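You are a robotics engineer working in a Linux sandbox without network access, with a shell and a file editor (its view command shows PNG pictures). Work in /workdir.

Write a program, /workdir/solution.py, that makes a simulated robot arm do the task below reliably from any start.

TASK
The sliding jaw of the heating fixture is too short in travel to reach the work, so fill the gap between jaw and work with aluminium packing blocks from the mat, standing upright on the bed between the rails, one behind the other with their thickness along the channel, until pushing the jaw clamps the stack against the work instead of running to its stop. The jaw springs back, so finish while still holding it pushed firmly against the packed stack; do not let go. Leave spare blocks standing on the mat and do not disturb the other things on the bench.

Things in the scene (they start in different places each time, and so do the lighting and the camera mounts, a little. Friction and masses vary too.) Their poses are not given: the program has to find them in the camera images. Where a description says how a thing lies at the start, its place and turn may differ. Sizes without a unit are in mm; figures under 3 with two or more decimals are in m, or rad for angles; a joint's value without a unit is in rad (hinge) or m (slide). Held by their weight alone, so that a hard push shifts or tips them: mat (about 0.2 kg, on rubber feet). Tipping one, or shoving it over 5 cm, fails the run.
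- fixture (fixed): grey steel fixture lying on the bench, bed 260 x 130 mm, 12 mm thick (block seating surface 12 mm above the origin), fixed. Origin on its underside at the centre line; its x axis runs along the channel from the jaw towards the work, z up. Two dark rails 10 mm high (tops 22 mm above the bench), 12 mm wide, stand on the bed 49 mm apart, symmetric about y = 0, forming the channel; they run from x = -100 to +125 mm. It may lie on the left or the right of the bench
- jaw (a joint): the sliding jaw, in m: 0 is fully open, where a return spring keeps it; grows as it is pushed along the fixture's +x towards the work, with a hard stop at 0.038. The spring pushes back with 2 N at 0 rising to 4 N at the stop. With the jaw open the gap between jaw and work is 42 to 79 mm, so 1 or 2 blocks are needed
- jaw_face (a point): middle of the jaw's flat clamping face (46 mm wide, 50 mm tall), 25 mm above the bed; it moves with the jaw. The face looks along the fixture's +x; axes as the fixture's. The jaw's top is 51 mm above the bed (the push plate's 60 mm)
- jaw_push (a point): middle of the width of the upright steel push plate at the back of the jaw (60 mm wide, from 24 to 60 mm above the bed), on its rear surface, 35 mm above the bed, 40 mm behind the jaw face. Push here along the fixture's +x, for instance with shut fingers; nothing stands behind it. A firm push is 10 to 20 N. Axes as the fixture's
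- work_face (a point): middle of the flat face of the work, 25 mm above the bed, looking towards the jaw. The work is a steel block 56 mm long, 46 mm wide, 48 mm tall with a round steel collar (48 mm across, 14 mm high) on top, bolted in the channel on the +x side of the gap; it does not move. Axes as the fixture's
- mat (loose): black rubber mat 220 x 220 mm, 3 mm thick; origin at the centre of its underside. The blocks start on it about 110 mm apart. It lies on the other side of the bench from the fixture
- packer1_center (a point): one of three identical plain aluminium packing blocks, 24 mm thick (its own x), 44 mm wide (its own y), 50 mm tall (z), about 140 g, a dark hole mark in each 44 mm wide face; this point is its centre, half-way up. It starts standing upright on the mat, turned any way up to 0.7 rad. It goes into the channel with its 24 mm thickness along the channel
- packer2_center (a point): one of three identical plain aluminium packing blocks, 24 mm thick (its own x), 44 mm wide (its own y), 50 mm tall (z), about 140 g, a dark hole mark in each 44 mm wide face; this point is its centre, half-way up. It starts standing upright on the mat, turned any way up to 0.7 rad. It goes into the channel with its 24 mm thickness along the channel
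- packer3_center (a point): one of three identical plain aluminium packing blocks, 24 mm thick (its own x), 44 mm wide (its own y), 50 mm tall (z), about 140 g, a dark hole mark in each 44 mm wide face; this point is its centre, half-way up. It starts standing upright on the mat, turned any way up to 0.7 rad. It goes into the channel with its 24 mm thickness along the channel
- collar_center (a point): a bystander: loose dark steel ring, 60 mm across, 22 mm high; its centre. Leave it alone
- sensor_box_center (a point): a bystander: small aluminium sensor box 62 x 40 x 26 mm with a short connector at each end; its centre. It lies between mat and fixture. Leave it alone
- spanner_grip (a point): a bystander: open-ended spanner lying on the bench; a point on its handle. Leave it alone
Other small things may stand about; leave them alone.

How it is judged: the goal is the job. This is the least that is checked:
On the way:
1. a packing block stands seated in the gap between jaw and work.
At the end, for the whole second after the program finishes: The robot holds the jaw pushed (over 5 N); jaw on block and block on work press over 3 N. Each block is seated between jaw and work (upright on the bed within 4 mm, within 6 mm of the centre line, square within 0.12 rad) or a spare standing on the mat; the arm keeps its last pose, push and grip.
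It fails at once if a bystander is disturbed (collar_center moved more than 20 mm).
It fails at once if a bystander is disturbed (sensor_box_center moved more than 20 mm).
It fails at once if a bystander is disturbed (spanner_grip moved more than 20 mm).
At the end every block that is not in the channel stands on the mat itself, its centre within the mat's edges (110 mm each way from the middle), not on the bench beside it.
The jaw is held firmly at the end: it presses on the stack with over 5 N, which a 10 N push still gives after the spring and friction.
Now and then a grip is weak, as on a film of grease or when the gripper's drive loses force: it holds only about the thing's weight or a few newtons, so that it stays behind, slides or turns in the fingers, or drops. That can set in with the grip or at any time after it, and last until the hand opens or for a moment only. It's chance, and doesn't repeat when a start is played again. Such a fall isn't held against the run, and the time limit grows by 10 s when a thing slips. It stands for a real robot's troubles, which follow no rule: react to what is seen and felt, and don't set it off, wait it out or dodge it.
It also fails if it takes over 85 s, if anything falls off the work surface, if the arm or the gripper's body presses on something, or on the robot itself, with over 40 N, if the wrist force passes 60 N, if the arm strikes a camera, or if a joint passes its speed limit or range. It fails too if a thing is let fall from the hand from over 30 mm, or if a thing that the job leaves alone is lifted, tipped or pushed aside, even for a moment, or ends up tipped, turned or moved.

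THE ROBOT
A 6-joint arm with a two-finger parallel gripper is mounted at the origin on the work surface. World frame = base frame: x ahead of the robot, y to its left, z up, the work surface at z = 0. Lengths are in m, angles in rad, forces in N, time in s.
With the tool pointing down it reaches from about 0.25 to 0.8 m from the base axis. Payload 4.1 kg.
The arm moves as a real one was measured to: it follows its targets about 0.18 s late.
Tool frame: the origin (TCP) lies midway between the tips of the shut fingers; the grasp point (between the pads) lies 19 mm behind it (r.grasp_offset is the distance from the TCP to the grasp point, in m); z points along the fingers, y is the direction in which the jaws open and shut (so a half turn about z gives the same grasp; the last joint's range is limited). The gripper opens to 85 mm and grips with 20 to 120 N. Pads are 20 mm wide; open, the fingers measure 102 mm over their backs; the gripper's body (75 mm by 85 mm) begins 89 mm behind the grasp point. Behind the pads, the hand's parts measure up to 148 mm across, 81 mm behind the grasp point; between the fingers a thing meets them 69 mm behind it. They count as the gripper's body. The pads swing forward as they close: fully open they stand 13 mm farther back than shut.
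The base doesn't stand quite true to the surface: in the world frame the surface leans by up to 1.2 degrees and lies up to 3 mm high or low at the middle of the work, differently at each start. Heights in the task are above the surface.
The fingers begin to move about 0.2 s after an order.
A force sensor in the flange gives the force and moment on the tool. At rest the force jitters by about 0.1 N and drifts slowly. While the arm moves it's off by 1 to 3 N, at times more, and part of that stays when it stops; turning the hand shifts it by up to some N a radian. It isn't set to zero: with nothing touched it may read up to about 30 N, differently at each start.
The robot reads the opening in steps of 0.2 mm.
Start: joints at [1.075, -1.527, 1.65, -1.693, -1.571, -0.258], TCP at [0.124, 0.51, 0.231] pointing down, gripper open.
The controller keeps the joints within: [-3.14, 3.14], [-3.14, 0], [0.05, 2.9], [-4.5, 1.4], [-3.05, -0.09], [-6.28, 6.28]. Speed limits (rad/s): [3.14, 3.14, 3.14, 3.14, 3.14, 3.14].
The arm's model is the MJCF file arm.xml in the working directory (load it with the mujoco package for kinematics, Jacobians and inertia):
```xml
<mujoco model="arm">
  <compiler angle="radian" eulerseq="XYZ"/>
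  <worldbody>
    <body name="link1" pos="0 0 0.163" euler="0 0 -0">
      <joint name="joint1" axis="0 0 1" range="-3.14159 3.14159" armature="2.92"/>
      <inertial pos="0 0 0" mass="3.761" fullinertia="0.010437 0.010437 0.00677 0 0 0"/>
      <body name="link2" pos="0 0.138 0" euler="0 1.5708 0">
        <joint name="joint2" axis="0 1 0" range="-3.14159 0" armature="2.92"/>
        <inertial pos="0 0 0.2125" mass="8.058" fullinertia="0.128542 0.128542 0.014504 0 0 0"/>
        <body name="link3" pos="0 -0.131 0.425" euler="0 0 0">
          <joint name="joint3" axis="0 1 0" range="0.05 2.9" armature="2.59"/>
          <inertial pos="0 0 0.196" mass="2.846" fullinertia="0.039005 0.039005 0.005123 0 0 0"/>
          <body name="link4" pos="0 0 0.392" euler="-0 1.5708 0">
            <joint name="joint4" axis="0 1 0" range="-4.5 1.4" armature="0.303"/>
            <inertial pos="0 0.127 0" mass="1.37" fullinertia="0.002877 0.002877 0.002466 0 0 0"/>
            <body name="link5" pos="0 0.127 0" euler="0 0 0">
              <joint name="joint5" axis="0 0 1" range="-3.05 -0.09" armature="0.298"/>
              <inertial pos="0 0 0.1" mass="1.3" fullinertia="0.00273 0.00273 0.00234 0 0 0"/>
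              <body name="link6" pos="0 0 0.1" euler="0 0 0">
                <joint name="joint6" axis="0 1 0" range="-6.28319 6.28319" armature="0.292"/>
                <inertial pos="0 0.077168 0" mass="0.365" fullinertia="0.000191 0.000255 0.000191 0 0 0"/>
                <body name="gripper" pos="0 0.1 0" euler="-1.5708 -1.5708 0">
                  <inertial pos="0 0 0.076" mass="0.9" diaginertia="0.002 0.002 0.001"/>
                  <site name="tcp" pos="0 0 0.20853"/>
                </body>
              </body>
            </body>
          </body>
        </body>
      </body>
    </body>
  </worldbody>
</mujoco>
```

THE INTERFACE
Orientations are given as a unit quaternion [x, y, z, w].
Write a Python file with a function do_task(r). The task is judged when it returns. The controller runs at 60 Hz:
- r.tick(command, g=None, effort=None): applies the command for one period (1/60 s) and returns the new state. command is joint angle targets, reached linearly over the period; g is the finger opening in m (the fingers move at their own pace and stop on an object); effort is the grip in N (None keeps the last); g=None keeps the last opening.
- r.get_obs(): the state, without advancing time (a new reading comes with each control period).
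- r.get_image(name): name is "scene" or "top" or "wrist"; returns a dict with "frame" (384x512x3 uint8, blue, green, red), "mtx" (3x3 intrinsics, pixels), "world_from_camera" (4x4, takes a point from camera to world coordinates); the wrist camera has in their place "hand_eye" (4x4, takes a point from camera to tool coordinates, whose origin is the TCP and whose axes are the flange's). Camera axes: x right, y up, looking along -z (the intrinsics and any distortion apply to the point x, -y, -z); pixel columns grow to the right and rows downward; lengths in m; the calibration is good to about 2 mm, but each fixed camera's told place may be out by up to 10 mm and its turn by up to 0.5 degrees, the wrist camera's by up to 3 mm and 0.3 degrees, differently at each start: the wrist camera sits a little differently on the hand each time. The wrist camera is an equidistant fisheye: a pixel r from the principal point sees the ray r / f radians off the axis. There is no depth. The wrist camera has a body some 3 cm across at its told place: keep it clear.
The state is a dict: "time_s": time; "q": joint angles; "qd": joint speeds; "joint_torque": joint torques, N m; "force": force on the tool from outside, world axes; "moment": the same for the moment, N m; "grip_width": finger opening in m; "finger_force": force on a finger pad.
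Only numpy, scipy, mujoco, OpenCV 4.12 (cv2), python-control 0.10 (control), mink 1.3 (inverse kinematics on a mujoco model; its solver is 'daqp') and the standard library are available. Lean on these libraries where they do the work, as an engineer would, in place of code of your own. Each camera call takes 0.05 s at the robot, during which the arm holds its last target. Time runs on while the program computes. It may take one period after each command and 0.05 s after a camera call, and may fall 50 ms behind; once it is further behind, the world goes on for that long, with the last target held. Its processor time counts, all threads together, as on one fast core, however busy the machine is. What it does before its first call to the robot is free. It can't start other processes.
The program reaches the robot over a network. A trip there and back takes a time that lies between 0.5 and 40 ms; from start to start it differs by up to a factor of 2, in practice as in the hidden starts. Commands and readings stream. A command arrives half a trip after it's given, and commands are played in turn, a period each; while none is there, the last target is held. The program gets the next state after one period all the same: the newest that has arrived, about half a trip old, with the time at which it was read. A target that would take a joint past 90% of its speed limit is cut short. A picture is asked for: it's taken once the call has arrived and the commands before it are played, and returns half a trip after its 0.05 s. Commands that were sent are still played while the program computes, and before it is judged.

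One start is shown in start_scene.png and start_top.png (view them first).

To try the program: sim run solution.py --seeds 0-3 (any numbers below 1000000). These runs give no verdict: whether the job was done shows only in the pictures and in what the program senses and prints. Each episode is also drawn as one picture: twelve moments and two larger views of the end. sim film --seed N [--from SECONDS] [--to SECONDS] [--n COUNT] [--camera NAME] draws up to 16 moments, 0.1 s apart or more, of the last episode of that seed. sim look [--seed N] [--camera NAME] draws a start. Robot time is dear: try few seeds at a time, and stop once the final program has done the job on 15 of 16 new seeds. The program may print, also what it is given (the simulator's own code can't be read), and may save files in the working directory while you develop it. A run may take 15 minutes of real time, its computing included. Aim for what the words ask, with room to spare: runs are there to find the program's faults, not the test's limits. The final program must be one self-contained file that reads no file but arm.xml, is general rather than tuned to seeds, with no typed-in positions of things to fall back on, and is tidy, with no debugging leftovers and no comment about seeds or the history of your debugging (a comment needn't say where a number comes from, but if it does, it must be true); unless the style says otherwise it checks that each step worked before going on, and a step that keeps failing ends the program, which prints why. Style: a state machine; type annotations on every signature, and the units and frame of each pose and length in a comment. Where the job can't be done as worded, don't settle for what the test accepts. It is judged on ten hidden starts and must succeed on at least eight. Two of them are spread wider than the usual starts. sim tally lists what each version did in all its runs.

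```bash
cd /workdir; ls -la; sim --help; nproc
```

View /workdir/start_scene.png

View /workdir/start_top.png

```text
total 584
drwxr-xr-x  3 agent agent   4096 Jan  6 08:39 .
drwxr-xr-x 23 root  root    4096 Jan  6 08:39 ..
-rw-r--r--  1 agent agent   1909 Jan  1  1970 arm.xml
drwxr-xr-x  2 agent agent   4096 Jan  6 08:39 pics
-rw-r--r--  1 agent agent 301186 Jan  1  1970 start_scene.png
-rw-r--r--  1 agent agent 278447 Jan  1  1970 start_top.png
usage: sim [-h] {run,look,film,tally} ...

positional arguments:
  {run,look,film,tally}

options:
  -h, --help            show this help message and exit
4
```

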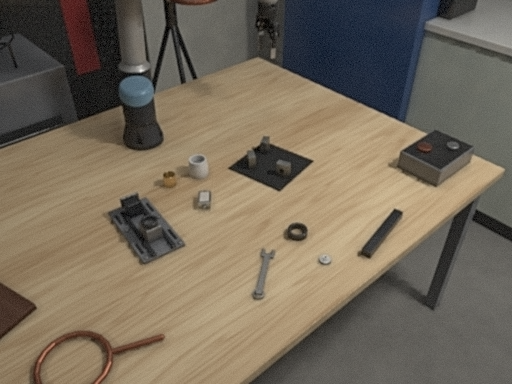

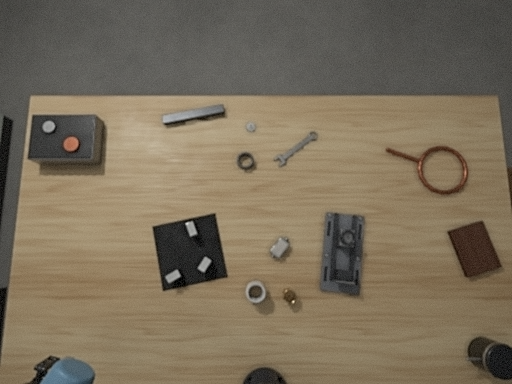

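```bash
cd /workdir; sim run --help; sim look --help; sim film --help; ls pics; python -c "import sys;print(sys.version)"; pip list 2>/dev/null
cat > grab.py <<'E'
import numpy as np, cv2, pickle, time
def do_task(r):
    o=r.get_obs(); print(o, r.grasp_offset, [a for a in dir(r) if not a.startswith('_')])
    d={n:r.get_image(n) for n in ('scene','top','wrist')}
    for n in d: print(n,{k:v for k,v in d[n].items() if k!='frame'})
    pickle.dump((o,d),open('data/g_%d.pkl'%(time.time()*1000%1e9),'wb'))
E
mkdir -p data; time sim run grab.py --seeds 0
```

```text
usage: sim run [-h] [--seeds SEEDS] [--film] program

positional arguments:
  program

options:
  -h, --help     show this help message and exit
  --seeds SEEDS
  --film
usage: sim look [-h] [--seed SEED] [--camera CAMERA]

options:
  -h, --help       show this help message and exit
  --seed SEED
  --camera CAMERA
usage: sim film [-h] [--seed SEED] [--from START] [--to STOP] [--n N]
                [--camera CAMERA]

options:
  -h, --help       show this help message and exit
  --seed SEED
  --from START
  --to STOP
  --n N
  --camera CAMERA
3.13.15 (main, Aug  5 2026, 12:25:43) [GCC 15.3.0]
seed 0: ran (1.49 s)
  peaks (forces smoothed over 0.04 s; joint_speed as a share of its limit): {'wrist_N': 0.02, 'joint_speed': 0.0}
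  printed:
    {'time_s': 0.0, 'q': array([ 1.0749  , -1.527096,  1.649604, -1.6932  , -1.5708  , -0.258108]), 'qd': array([ 0.00100474, -0.00033898, -0.0013937 , -0.00088745, -0.00087326,
           -0.0003471 ]), 'joint_torque': array([ 7.22463267e-03, -2.53511545e+01, -2.29248107e+01, -2.50501901e+00,
           -6.32189869e-03,  1.44204171e-03]), 'force': array([  8.82126167,  16.61845573, -27.81447814]), 'moment': array([ 0.43255545, -0.53711924, -0.18283216]), 'finger_force': 0.0, 'grip_width': 0.08537600000000001} 0.0188 ['IKError', 'get_image', 'get_obs', 'grasp_offset', 'tick']
    scene {'mtx': array([[483.06698723,   0.        , 254.2945899 ],
           [  0.        , 483.06698723, 194.76693738],
           [  0.        ,   0.        ,   1.        ]]), 'world_from_camera': array([[ 0.65725385, -0.47525485,  0.58493607,  1.44467723],
           [ 0.75354578,  0.40033911, -0.52143777, -0.74827372],
           [ 0.01364305,  0.78349309,  0.62125071,  0.96764813],
           [ 0.        ,  0.        ,  0.        ,  1.        ]])}
    top {'mtx': array([[348.10796303,   0.        , 254.27127196],
           [  0.        , 348.10796303, 194.81413358],
           [  0.        ,   0.        ,   1.        ]]), 'world_from_camera': array([[ 0.00815456,  0.990705  , -0.13578332,  0.4471681 ],
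           [-0.99990237,  0.00653766, -0.01234957, -0.00158686],
           [-0.01134708,  0.13587077,  0.99066159,  1.20793337],
           [ 0.        ,  0.        ,  0.        ,  1.        ]])}
    wrist {'mtx': array([[327.19861487,   0.        , 257.50617784],
           [  0.        , 327.19861487, 193.84766198],
           [  0.        ,   0.        ,   1.        ]]), 'hand_eye': array([[ 5.09526399e-04,  9.64497307e-01,  2.64092190e-01,
             7.88687828e-02],
           [ 9.99999685e-01, -6.52105542e-04,  4.52220115e-04,
             1.94995332e-03],
           [ 6.08381064e-04,  2.64091876e-01, -9.64497336e-01,
            -1.88569704e-01],
           [ 0.00000000e+00,  0.00000000e+00,  0.00000000e+00,
             1.00000000e+00]])}
1 run

real	0m2.988s
user	0m0.026s
sys	0m0.000s
```

```bash
cd /workdir; ls pics data; for s in 1 2 3 4 5 6; do sim look --seed $s --camera top; done; sim look --seed 0 --camera wrist; ls pics
```

```text
data:
g_224874414.pkl

pics:
picture: /workdir/pics/look_1.png
picture: /workdir/pics/look_2.png
picture: /workdir/pics/look_3.png
picture: /workdir/pics/look_4.png
picture: /workdir/pics/look_5.png
picture: /workdir/pics/look_6.png
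picture: /workdir/pics/look_7.png
look_1.png
look_2.png
look_3.png
look_4.png
look_5.png
look_6.png
look_7.png
```

```bash
cd /workdir; python -c "
import cv2,numpy as np
I=[cv2.imread(f'pics/look_{i}.png') for i in range(1,8)]
print([i.shape for i in I])
cv2.imwrite('m.png',np.vstack([np.hstack(I[:3]),np.hstack(I[3:6])]))"
```

View /workdir/m.png

View /workdir/pics/look_7.png

```text
[(384, 512, 3), (384, 512, 3), (384, 512, 3), (384, 512, 3), (384, 512, 3), (384, 512, 3), (384, 512, 3)]
```

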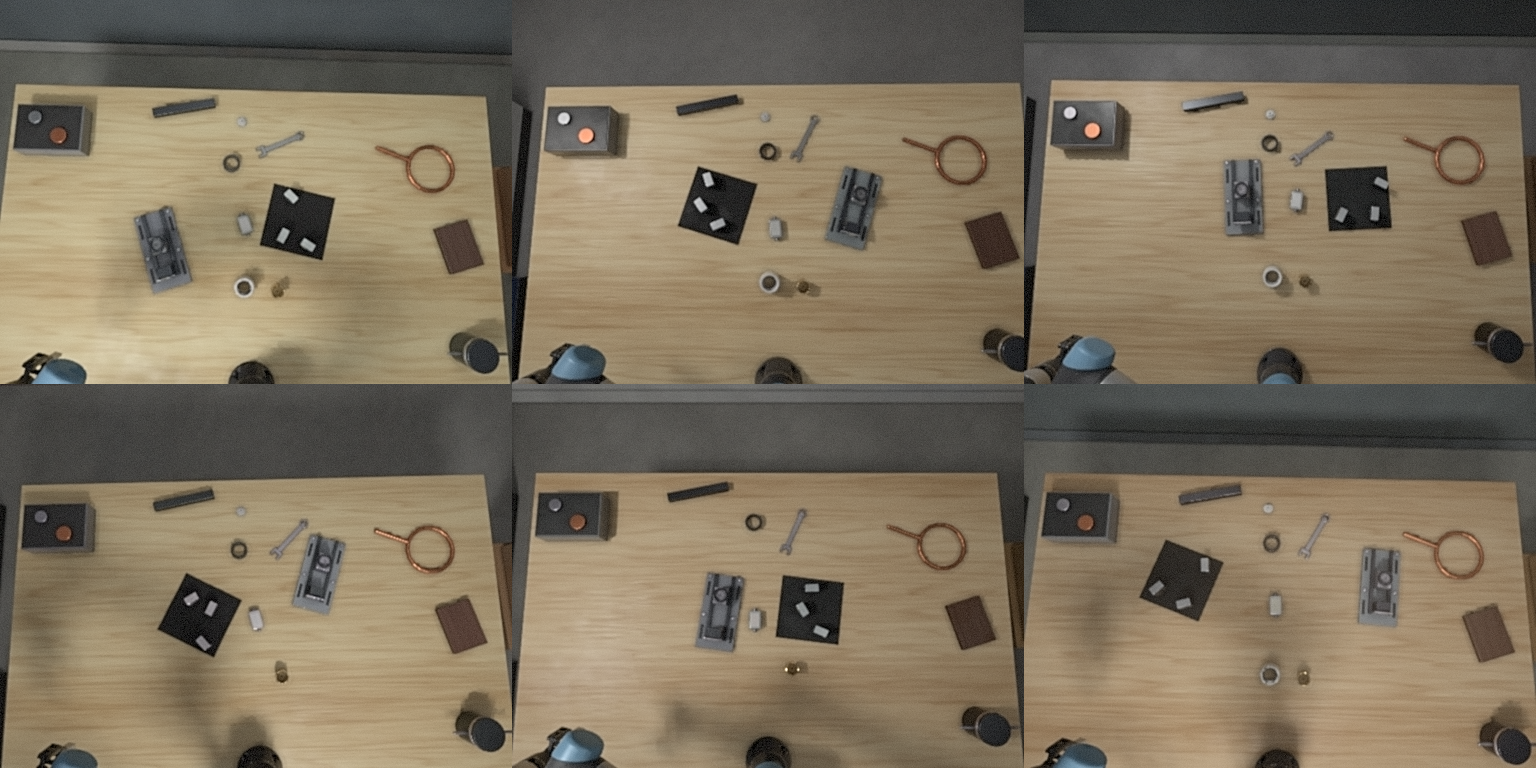

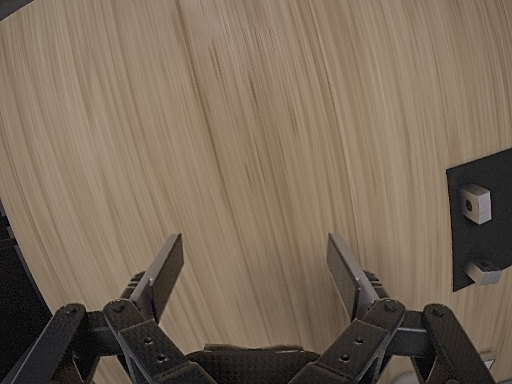

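```bash
cd /workdir; cat > base.py <<'E'
import numpy as np, cv2, mujoco, pickle, time
from scipy.spatial.transform import Rotation as Rot
M=mujoco.MjModel.from_xml_path('arm.xml'); D=mujoco.MjData(M)
def fk(q):
    D.qpos[:]=q; mujoco.mj_kinematics(M,D); T=np.eye(4); T[:3,3]=D.site_xpos[0]; T[:3,:3]=D.site_xmat[0].reshape(3,3); return T
def ik(T,q):
    q=q.copy(); J=np.zeros((6,6))
    for _ in range(30):
        C=fk(q); mujoco.mj_comPos(M,D); mujoco.mj_jacSite(M,D,J[:3],J[3:],0)
        e=np.r_[T[:3,3]-C[:3,3],Rot.from_matrix(T[:3,:3]@C[:3,:3].T).as_rotvec()]
        if abs(e).max()<1e-6: break
        d=np.linalg.solve(J.T@J+1e-6*np.eye(6),J.T@e); q+=d*min(1,.4/abs(d).max())
    return q
def down(p,yaw):
    T=np.eye(4); c,s=np.cos(yaw),np.sin(yaw); T[:3,:3]=[[c,s,0],[s,-c,0],[0,0,-1]]; T[:3,3]=p; return T
def rectify(im,z,x0=.15,x1=.95,y0=-.6,y1=.6,res=.002):
    X,Y=np.meshgrid(np.arange(x0,x1,res),np.arange(y0,y1,res),indexing='ij')
    P=np.stack([X,Y,0*X+z],-1); W=im['world_from_camera']; c=(P-W[:3,3])@W[:3,:3]; K=im['mtx']
    u=K[0,2]+K[0,0]*c[...,0]/-c[...,2]; v=K[1,2]+K[1,1]*c[...,1]/c[...,2]
    return cv2.remap(im['frame'],u.astype('f4'),v.astype('f4'),cv2.INTER_LINEAR)
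E
python -c "
from base import *
print(fk([1.075, -1.527, 1.65, -1.693, -1.571, -0.258]).round(3))
import glob
o,d=pickle.load(open(glob.glob('data/g*')[0],'rb'))
cv2.imwrite('m.png',cv2.resize(rectify(d['top'],.012),None,fx=2,fy=2))
"
```

View /workdir/m.png

```text
[[ 0.236  0.972 -0.     0.124]
 [ 0.972 -0.236 -0.001  0.51 ]
 [-0.001 -0.    -1.     0.231]
 [ 0.     0.     0.     1.   ]]
```

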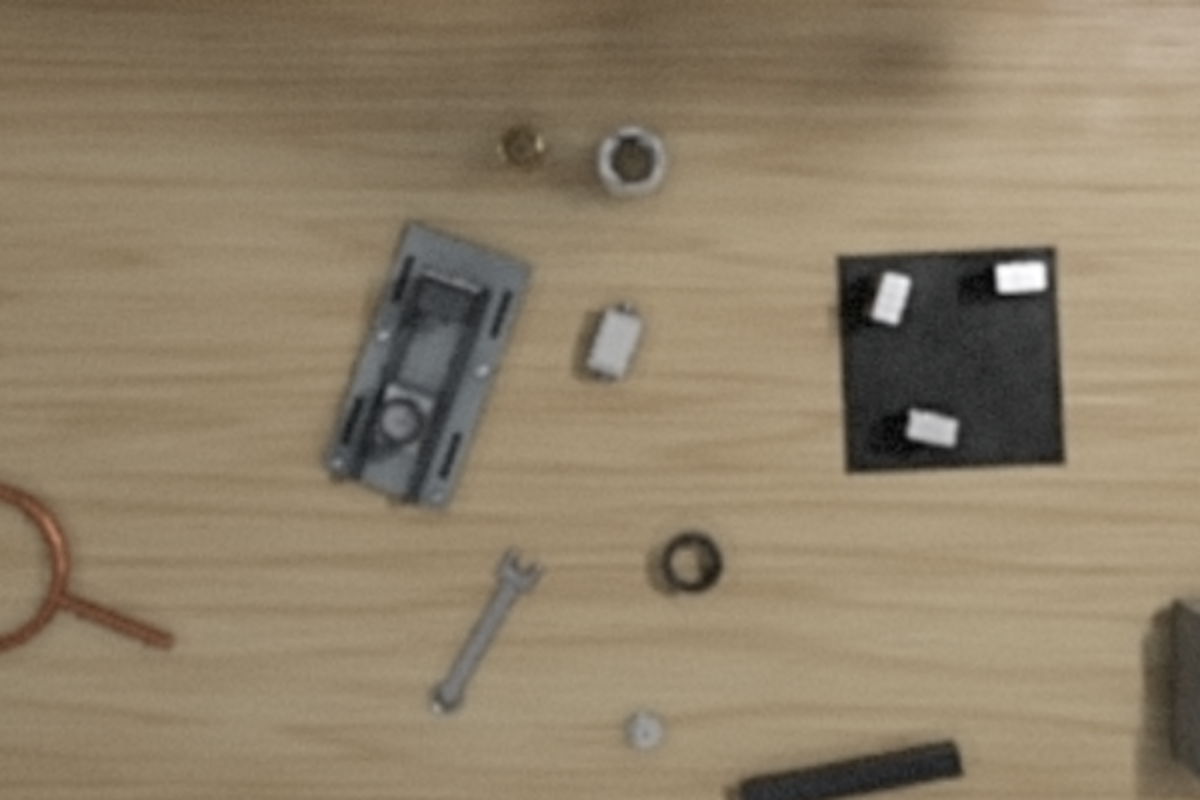

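```bash
cd /workdir; cat >> base.py <<'E'
def find_rect(score,L,W,angles,res,x0=.15,y0=-.6):
    best=None; n=int((np.hypot(L,W)/2+.02)/res); g=np.arange(-n,n+1)*res; X,Y=np.meshgrid(g,g,indexing='ij')
    for a in angles:
        u=abs(X*np.cos(a)+Y*np.sin(a))-L/2; v=abs(-X*np.sin(a)+Y*np.cos(a))-W/2; d=np.maximum(u,v)
        i=(d<0).astype('f4'); o=((d>0)&(d<.016)).astype('f4'); k=i/i.sum()-o/o.sum()
        s=cv2.filter2D(score,-1,k); _,m,_,l=cv2.minMaxLoc(s)
        if best is None or m>best[0]: best=(m,x0+l[1]*res,y0+l[0]*res,a)
    return best
def coarse(top):
    I=rectify(top,.008,res=.004).astype('f4'); V=I.mean(2); wood=np.median(I.reshape(-1,3),0)
    ch=(I[...,2]-I[...,0])/(V+10); cw=(wood[2]-wood[0])/(wood.mean()+10)
    grey=np.clip(2*(.75-ch/cw),0,1).astype('f4'); dark=np.clip((.45-V/wood.mean())/.15,0,1).astype('f4')
    m=find_rect(grey,.22,.22,np.radians(np.arange(-45,45,3)),.004)
    f=find_rect(grey,.26,.13,np.radians(np.arange(-90,90,3)),.004)
    return m,f
class Arm:
    def __init__(s,r): s.r=r; s.o=r.get_obs(); s.q=s.o['q'].copy()
    def go(s,T,t,g=None):
        q1=ik(T,s.q); q0=s.q; n=int(t*60)
        for i in range(1,n+1):
            u=i/n; u=u**3*(10-15*u+6*u*u); s.q=q0+(q1-q0)*u; s.o=s.r.tick(s.q,g)
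    def wait(s,t,g=None):
        for i in range(int(t*60)): s.o=s.r.tick(s.q,g)
    def snap(s):
        im=s.r.get_image('wrist'); s.o=s.r.get_obs(); im['T']=fk(s.o['q']); im['o']=s.o; im['qc']=s.q; return im
E
cat base.py > grab.py; cat >> grab.py <<'E'
def do_task(r):
    a=Arm(r); top=r.get_image('top'); scene=r.get_image('scene'); m,f=coarse(top); print(m,f)
    V=[]
    def look(c,yaw,dx,z,t,dy=0,g=None):
        a.go(down([c[0]+dx*np.cos(yaw)-dy*np.sin(yaw),c[1]+dx*np.sin(yaw)+dy*np.cos(yaw),z],yaw),t,g); a.wait(.6); V.append(a.snap()); print(np.round((a.o['q']-a.q)*1e3,2),a.o['force'].round(1))
    look(f[1:3],f[3],-.05,.16,2.5)
    look(f[1:3],f[3],-.08,.11,1)
    look(f[1:3],f[3]+np.pi/2,-.04,.11,2)
    look(f[1:3],f[3]-np.pi/2,-.04,.11,3)
    look(f[1:3],f[3],-.0,.11,2)
    look(f[1:3],f[3],-.13,.11,1,g=0)
    look(f[1:3],f[3],-.05,.16,1,g=.085)
    look(m[1:3],0,-.05,.16,2)
    look(m[1:3],1,-.05,.12,2)
    pickle.dump((top,scene,m,f,V),open('data/v_%d_%d.pkl'%(f[1]*1000,f[2]*1000),'wb'))
E
sim run grab.py --seeds 0-2; ls data; python -c "
import pickle,glob,cv2,numpy as np
for k,p in enumerate(sorted(glob.glob('data/v_*'))):
    V=pickle.load(open(p,'rb'))[4]
    I=[v['frame'] for v in V]
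    cv2.imwrite(f'm{k}.png',np.vstack([np.hstack(I[i:i+3]) for i in (0,3,6)]))
"
```

View /workdir/m0.png

```text
seed 0: ran (24.1 s, 0.19 s of it while the program computed)
  peaks (forces smoothed over 0.04 s; joint_speed as a share of its limit): {'wrist_N': 1.01, 'joint_speed': 0.64}
  printed:
    (0.8565148711204529, 0.506, 0.3560000000000001, np.float64(0.05235987755982989)) (0.884947657585144, 0.518, -0.176, np.float64(-0.3665191429188092))
    [ 0.02  0.01  0.    0.01  0.   -0.  ] [ 14.7   8.3 -28.2]
    [ 0.   -0.   -0.01  0.01 -0.01  0.01] [ 13.5   7.9 -28. ]
    [-0.   -0.    0.01 -0.   -0.    0.02] [ 10.1  16.9 -28.5]
    [-0.    0.    0.01 -0.   -0.   -0.01] [  4.6   3.5 -28.6]
    [0.   0.   0.01 0.   0.   0.02] [ 14.1   8.3 -28.2]
    [ 0.01  0.02 -0.02  0.   -0.01  0.01] [ 14.4   7.7 -28.5]
    [-0.01 -0.01  0.02 -0.01 -0.01 -0.  ] [ 13.5   7.9 -28. ]
    [-0.    0.    0.01 -0.    0.   -0.02] [ 14.2  10.6 -27.5]
    [-0.01  0.    0.01 -0.   -0.01  0.02] [ 10.6  16.7 -28.1]
seed 1: ran (24.23 s, 0.19 s of it while the program computed)
  peaks (forces smoothed over 0.04 s; joint_speed as a share of its limit): {'wrist_N': 0.85, 'joint_speed': 0.58}
  printed:
    (0.8005341291427612, 0.526, -0.13999999999999996, np.float64(-0.2617993877991494)) (0.916347861289978, 0.42200000000000004, 0.31200000000000006, np.float64(0.3141592653589793))
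    [-0.   -0.   -0.01  0.    0.    0.01] [ -2.3 -15.5  -7. ]
    [-0.01  0.   -0.02  0.01  0.    0.  ] [ -1.7 -16.   -6.3]
    [ 0.01  0.   -0.   -0.01 -0.    0.02] [  3.6 -14.   -6.9]
    [ 0.   -0.   -0.01 -0.01 -0.    0.01] [ -3.7 -10.7  -7.5]
    [-0.01  0.   -0.   -0.01 -0.01  0.02] [ -1.6 -15.6  -8.1]
    [-0.    0.03 -0.02  0.    0.    0.  ] [ -1.8 -16.4  -7.7]
    [ 0.01 -0.    0.02 -0.01  0.    0.  ] [ -2.1 -16.   -7. ]
    [ 2.0900e+00 -1.0000e-01  1.0000e-01 -0.0000e+00 -1.0000e-02  5.6186e+02] [ -4.5 -13.3  -7.5]
    [ 3.49000e+00 -9.07000e+00  1.41000e+00  7.69000e+00 -0.00000e+00
      1.60724e+03] [ -4.  -12.6  -6.5]
seed 2: ran (24.22 s, 0.17 s of it while the program computed)
  peaks (forces smoothed over 0.04 s; joint_speed as a share of its limit): {'wrist_N': 1.2, 'joint_speed': 0.59}
  printed:
    (0.8303311467170715, 0.578, 0.21600000000000008, np.float64(-0.3141592653589793)) (0.9009265899658203, 0.562, -0.25199999999999995, np.float64(-0.3141592653589793))
    [ 0.01  0.   -0.   -0.   -0.01  0.  ] [ -2.3  -6.8 -23.9]
    [-0.01  0.01 -0.02  0.01  0.    0.  ] [ -2.4  -6.9 -23.4]
    [ 0.01 -0.    0.01 -0.   -0.    0.02] [ -1.8  -5.8 -24.3]
    [ 0.    0.   -0.   -0.   -0.    0.01] [ -3.4  -5.5 -24. ]
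    [ 2.0000e-02 -1.0000e-02 -0.0000e+00 -0.0000e+00  0.0000e+00  3.2901e+02] [ -2.7  -6.3 -24.6]
    [ 2.7000e-01  8.7000e-01 -1.0900e+00  2.0000e-01  0.0000e+00  4.1714e+02] [ -3.8  -6.1 -24. ]
    [-9.0000e-02 -2.2000e-01  4.8000e-01 -2.5000e-01 -1.0000e-02  3.5808e+02] [ -3.8  -6.3 -24.8]
    [-0.01  0.01 -0.    0.    0.   -0.  ] [ -2.   -7.1 -24.5]
    [ 1.2000e+00 -7.3000e-01 -7.3000e-01  1.4800e+00  1.0000e-02  9.3063e+02] [ -2.5  -7.  -23.4]
seed 0 drawn, picture: /workdir/pics/film_4_0.png
seed 1 drawn, picture: /workdir/pics/film_4_1.png
seed 2 drawn, picture: /workdir/pics/film_4_2.png
3 run
g_224874414.pkl
v_422_312.pkl
v_518_-176.pkl
v_562_-251.pkl
```

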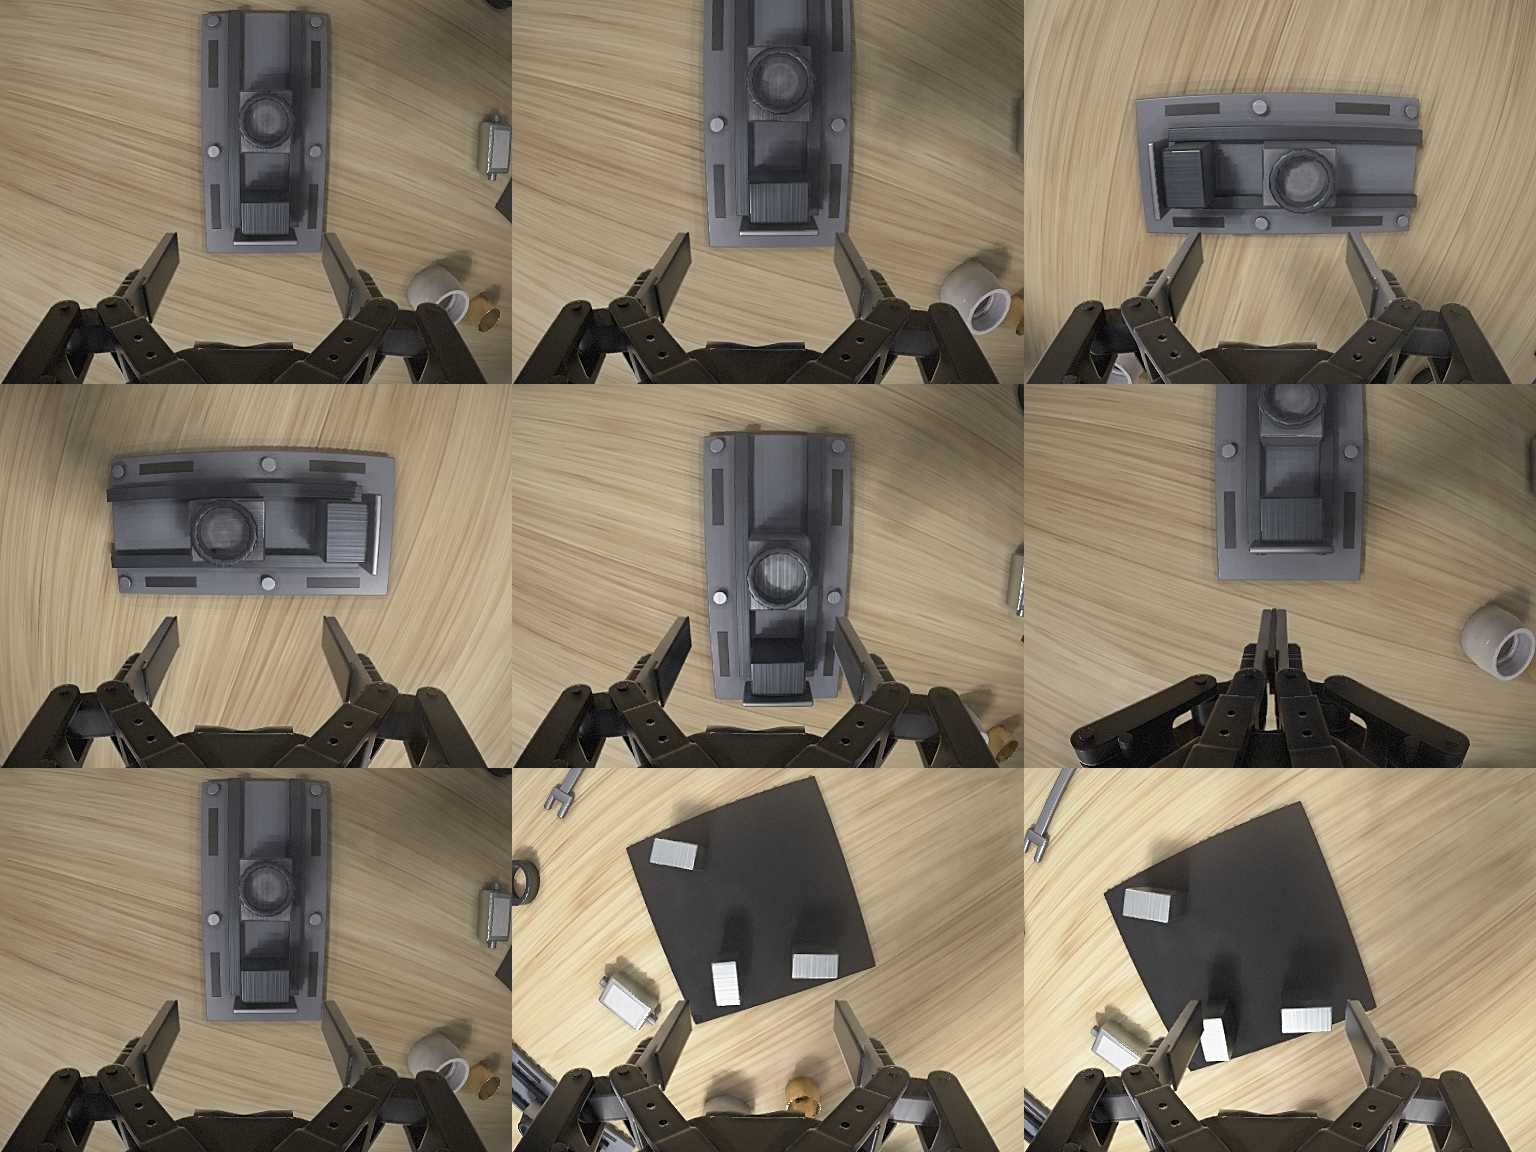

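```bash
cd /workdir; python -c "
import pickle,glob,cv2,numpy as np
np.set_printoptions(precision=3,suppress=True,linewidth=200)
for k,p in enumerate(sorted(glob.glob('data/v_*'))):
    V=pickle.load(open(p,'rb'))[4]
    for v in V: print(v['qc'],v['o']['q'][5].round(3),v['o']['qd'][5].round(3),v['o']['joint_torque'],v['o']['moment'])
    print()
"
```

View /workdir/pics/film_4_1.png

```text
[ 0.385 -1.606  1.915 -1.88  -1.571  0.071] 0.071 0.0 [ -0.377 -19.996 -22.269  -2.543  -0.008   0.003] [-0.086  0.127 -0.258]
[ 0.39  -1.629  2.074 -2.016 -1.571  0.076] 0.076 -0.0 [ -0.359 -17.975 -21.286  -2.544  -0.003  -0.   ] [-0.082  0.119 -0.269]
[ 0.299 -1.473  1.915 -2.012 -1.571 -1.586] -1.586 -0.001 [ -0.368 -24.998 -21.314  -2.542  -0.001  -0.004] [-0.184 -0.024 -0.052]
[ 0.456 -1.415  1.847 -2.003 -1.571 -4.571] -4.571 -0.001 [ -0.447 -27.725 -21.378  -2.547  -0.008  -0.005] [ 0.062  0.024 -0.063]
[ 0.378 -1.447  1.885 -2.009 -1.571 -6.219] -6.219 0.001 [ -0.403 -26.22  -21.34   -2.546  -0.001   0.003] [-0.093  0.149 -0.267]
[ 0.4   -1.75   2.178 -1.999 -1.571 -6.197] -6.197 -0.0 [ -0.338 -12.681 -21.437  -2.538  -0.002   0.001] [-0.084  0.117 -0.285]
[ 0.385 -1.606  1.915 -1.88  -1.571 -6.212] -6.212 -0.0 [ -0.373 -19.996 -22.257  -2.55   -0.007   0.004] [-0.076  0.139 -0.263]
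[-0.56  -1.561  1.87  -1.88  -1.571 -6.843] -6.281 0.0 [  0.224 -22.161 -22.237  -2.538   0.026  -2.814] [ 0.029  0.118 -0.214]
[-0.605 -1.443  1.852 -1.98  -1.571 -7.888] -6.281 -0.001 [  0.148 -26.609 -21.602  -2.525   0.031  -2.81 ] [ 0.011  0.107 -0.195]

[-0.597 -1.558  1.868 -1.88  -1.571 -0.23 ] -0.23 -0.0 [ -0.303 -22.493 -22.194  -2.527  -0.01    0.003] [ 0.071 -0.32  -0.065]
[-0.612 -1.585  2.032 -2.018 -1.571 -0.245] -0.245 -0.0 [ -0.291 -20.255 -21.175  -2.529  -0.013   0.004] [ 0.053 -0.295 -0.062]
[-0.648 -1.396  1.825 -2.    -1.571 -1.852] -1.852 -0.001 [ -0.361 -28.874 -21.323  -2.528  -0.007  -0.002] [ 0.41  -0.55  -0.186]
[-0.501 -1.389  1.817 -1.998 -1.571  1.436] 1.436 -0.001 [ -0.38  -29.248 -21.324  -2.527  -0.013  -0.003] [0.281 0.054 0.049]
[-0.575 -1.396  1.825 -2.    -1.571 -0.208] -0.208 0.0 [ -0.364 -28.9   -21.32   -2.531  -0.009   0.003] [ 0.067 -0.298 -0.063]
[-0.642 -1.713  2.148 -2.006 -1.571 -0.276] -0.276 0.0 [ -0.24  -14.578 -21.284  -2.529  -0.01    0.001] [ 0.038 -0.309 -0.064]
[-0.597 -1.558  1.868 -1.88  -1.571 -0.23 ] -0.23 -0.0 [ -0.309 -22.493 -22.189  -2.524  -0.011   0.   ] [ 0.046 -0.298 -0.069]
[ 0.429 -1.365  1.651 -1.857 -1.571  0.429] 0.429 0.002 [ -0.264 -31.669 -22.247  -2.515  -0.015  -0.006] [ 0.103 -0.423 -0.108]
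[ 0.344 -1.347  1.737 -1.96  -1.571 -0.656] -0.656 0.001 [ -0.285 -31.715 -21.543  -2.512  -0.013   0.   ] [ 0.359 -0.546 -0.181]

[-0.67  -1.394  1.686 -1.863 -1.571 -0.356] -0.356 -0.001 [ -0.48  -29.993 -22.291  -2.525  -0.022   0.001] [ 0.391 -0.159  0.008]
[-0.69  -1.42   1.854 -2.004 -1.571 -0.376] -0.376 -0.002 [ -0.451 -27.792 -21.277  -2.527  -0.018   0.006] [ 0.392 -0.144  0.018]
[-0.703 -1.229  1.607 -1.949 -1.571 -1.96 ] -1.959 -0.0 [ -0.57  -36.617 -21.719  -2.53   -0.022  -0.004] [ 0.202  0.328 -0.101]
[-0.577 -1.248  1.634 -1.957 -1.571 -4.975] -4.975 -0.001 [ -0.558 -35.785 -21.645  -2.526  -0.012  -0.005] [-0.109 -0.355  0.101]
[-0.641 -1.241  1.624 -1.954 -1.571 -6.61 ] -6.281 -0.001 [ -0.558 -36.066 -21.678  -2.524  -0.014  -2.814] [ 0.325 -0.269  0.034]
[-0.729 -1.537  1.983 -2.017 -1.571 -6.698] -6.281 -0.0 [ -0.373 -22.337 -21.313  -2.53   -0.014  -2.814] [ 0.304 -0.296  0.022]
[-0.67  -1.394  1.686 -1.863 -1.571 -6.639] -6.281 0.0 [ -0.501 -30.013 -22.205  -2.528  -0.016  -2.81 ] [ 0.326 -0.294  0.031]
[ 0.151 -1.384  1.674 -1.861 -1.571 -6.132] -6.132 0.001 [ -0.327 -30.862 -22.216  -2.507  -0.019   0.002] [ 0.431 -0.049 -0.019]
[ 0.072 -1.336  1.722 -1.957 -1.571 -7.211] -6.281 -0.003 [ -0.297 -32.322 -21.601  -2.513  -0.019  -2.813] [ 0.419 -0.027 -0.036]
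```

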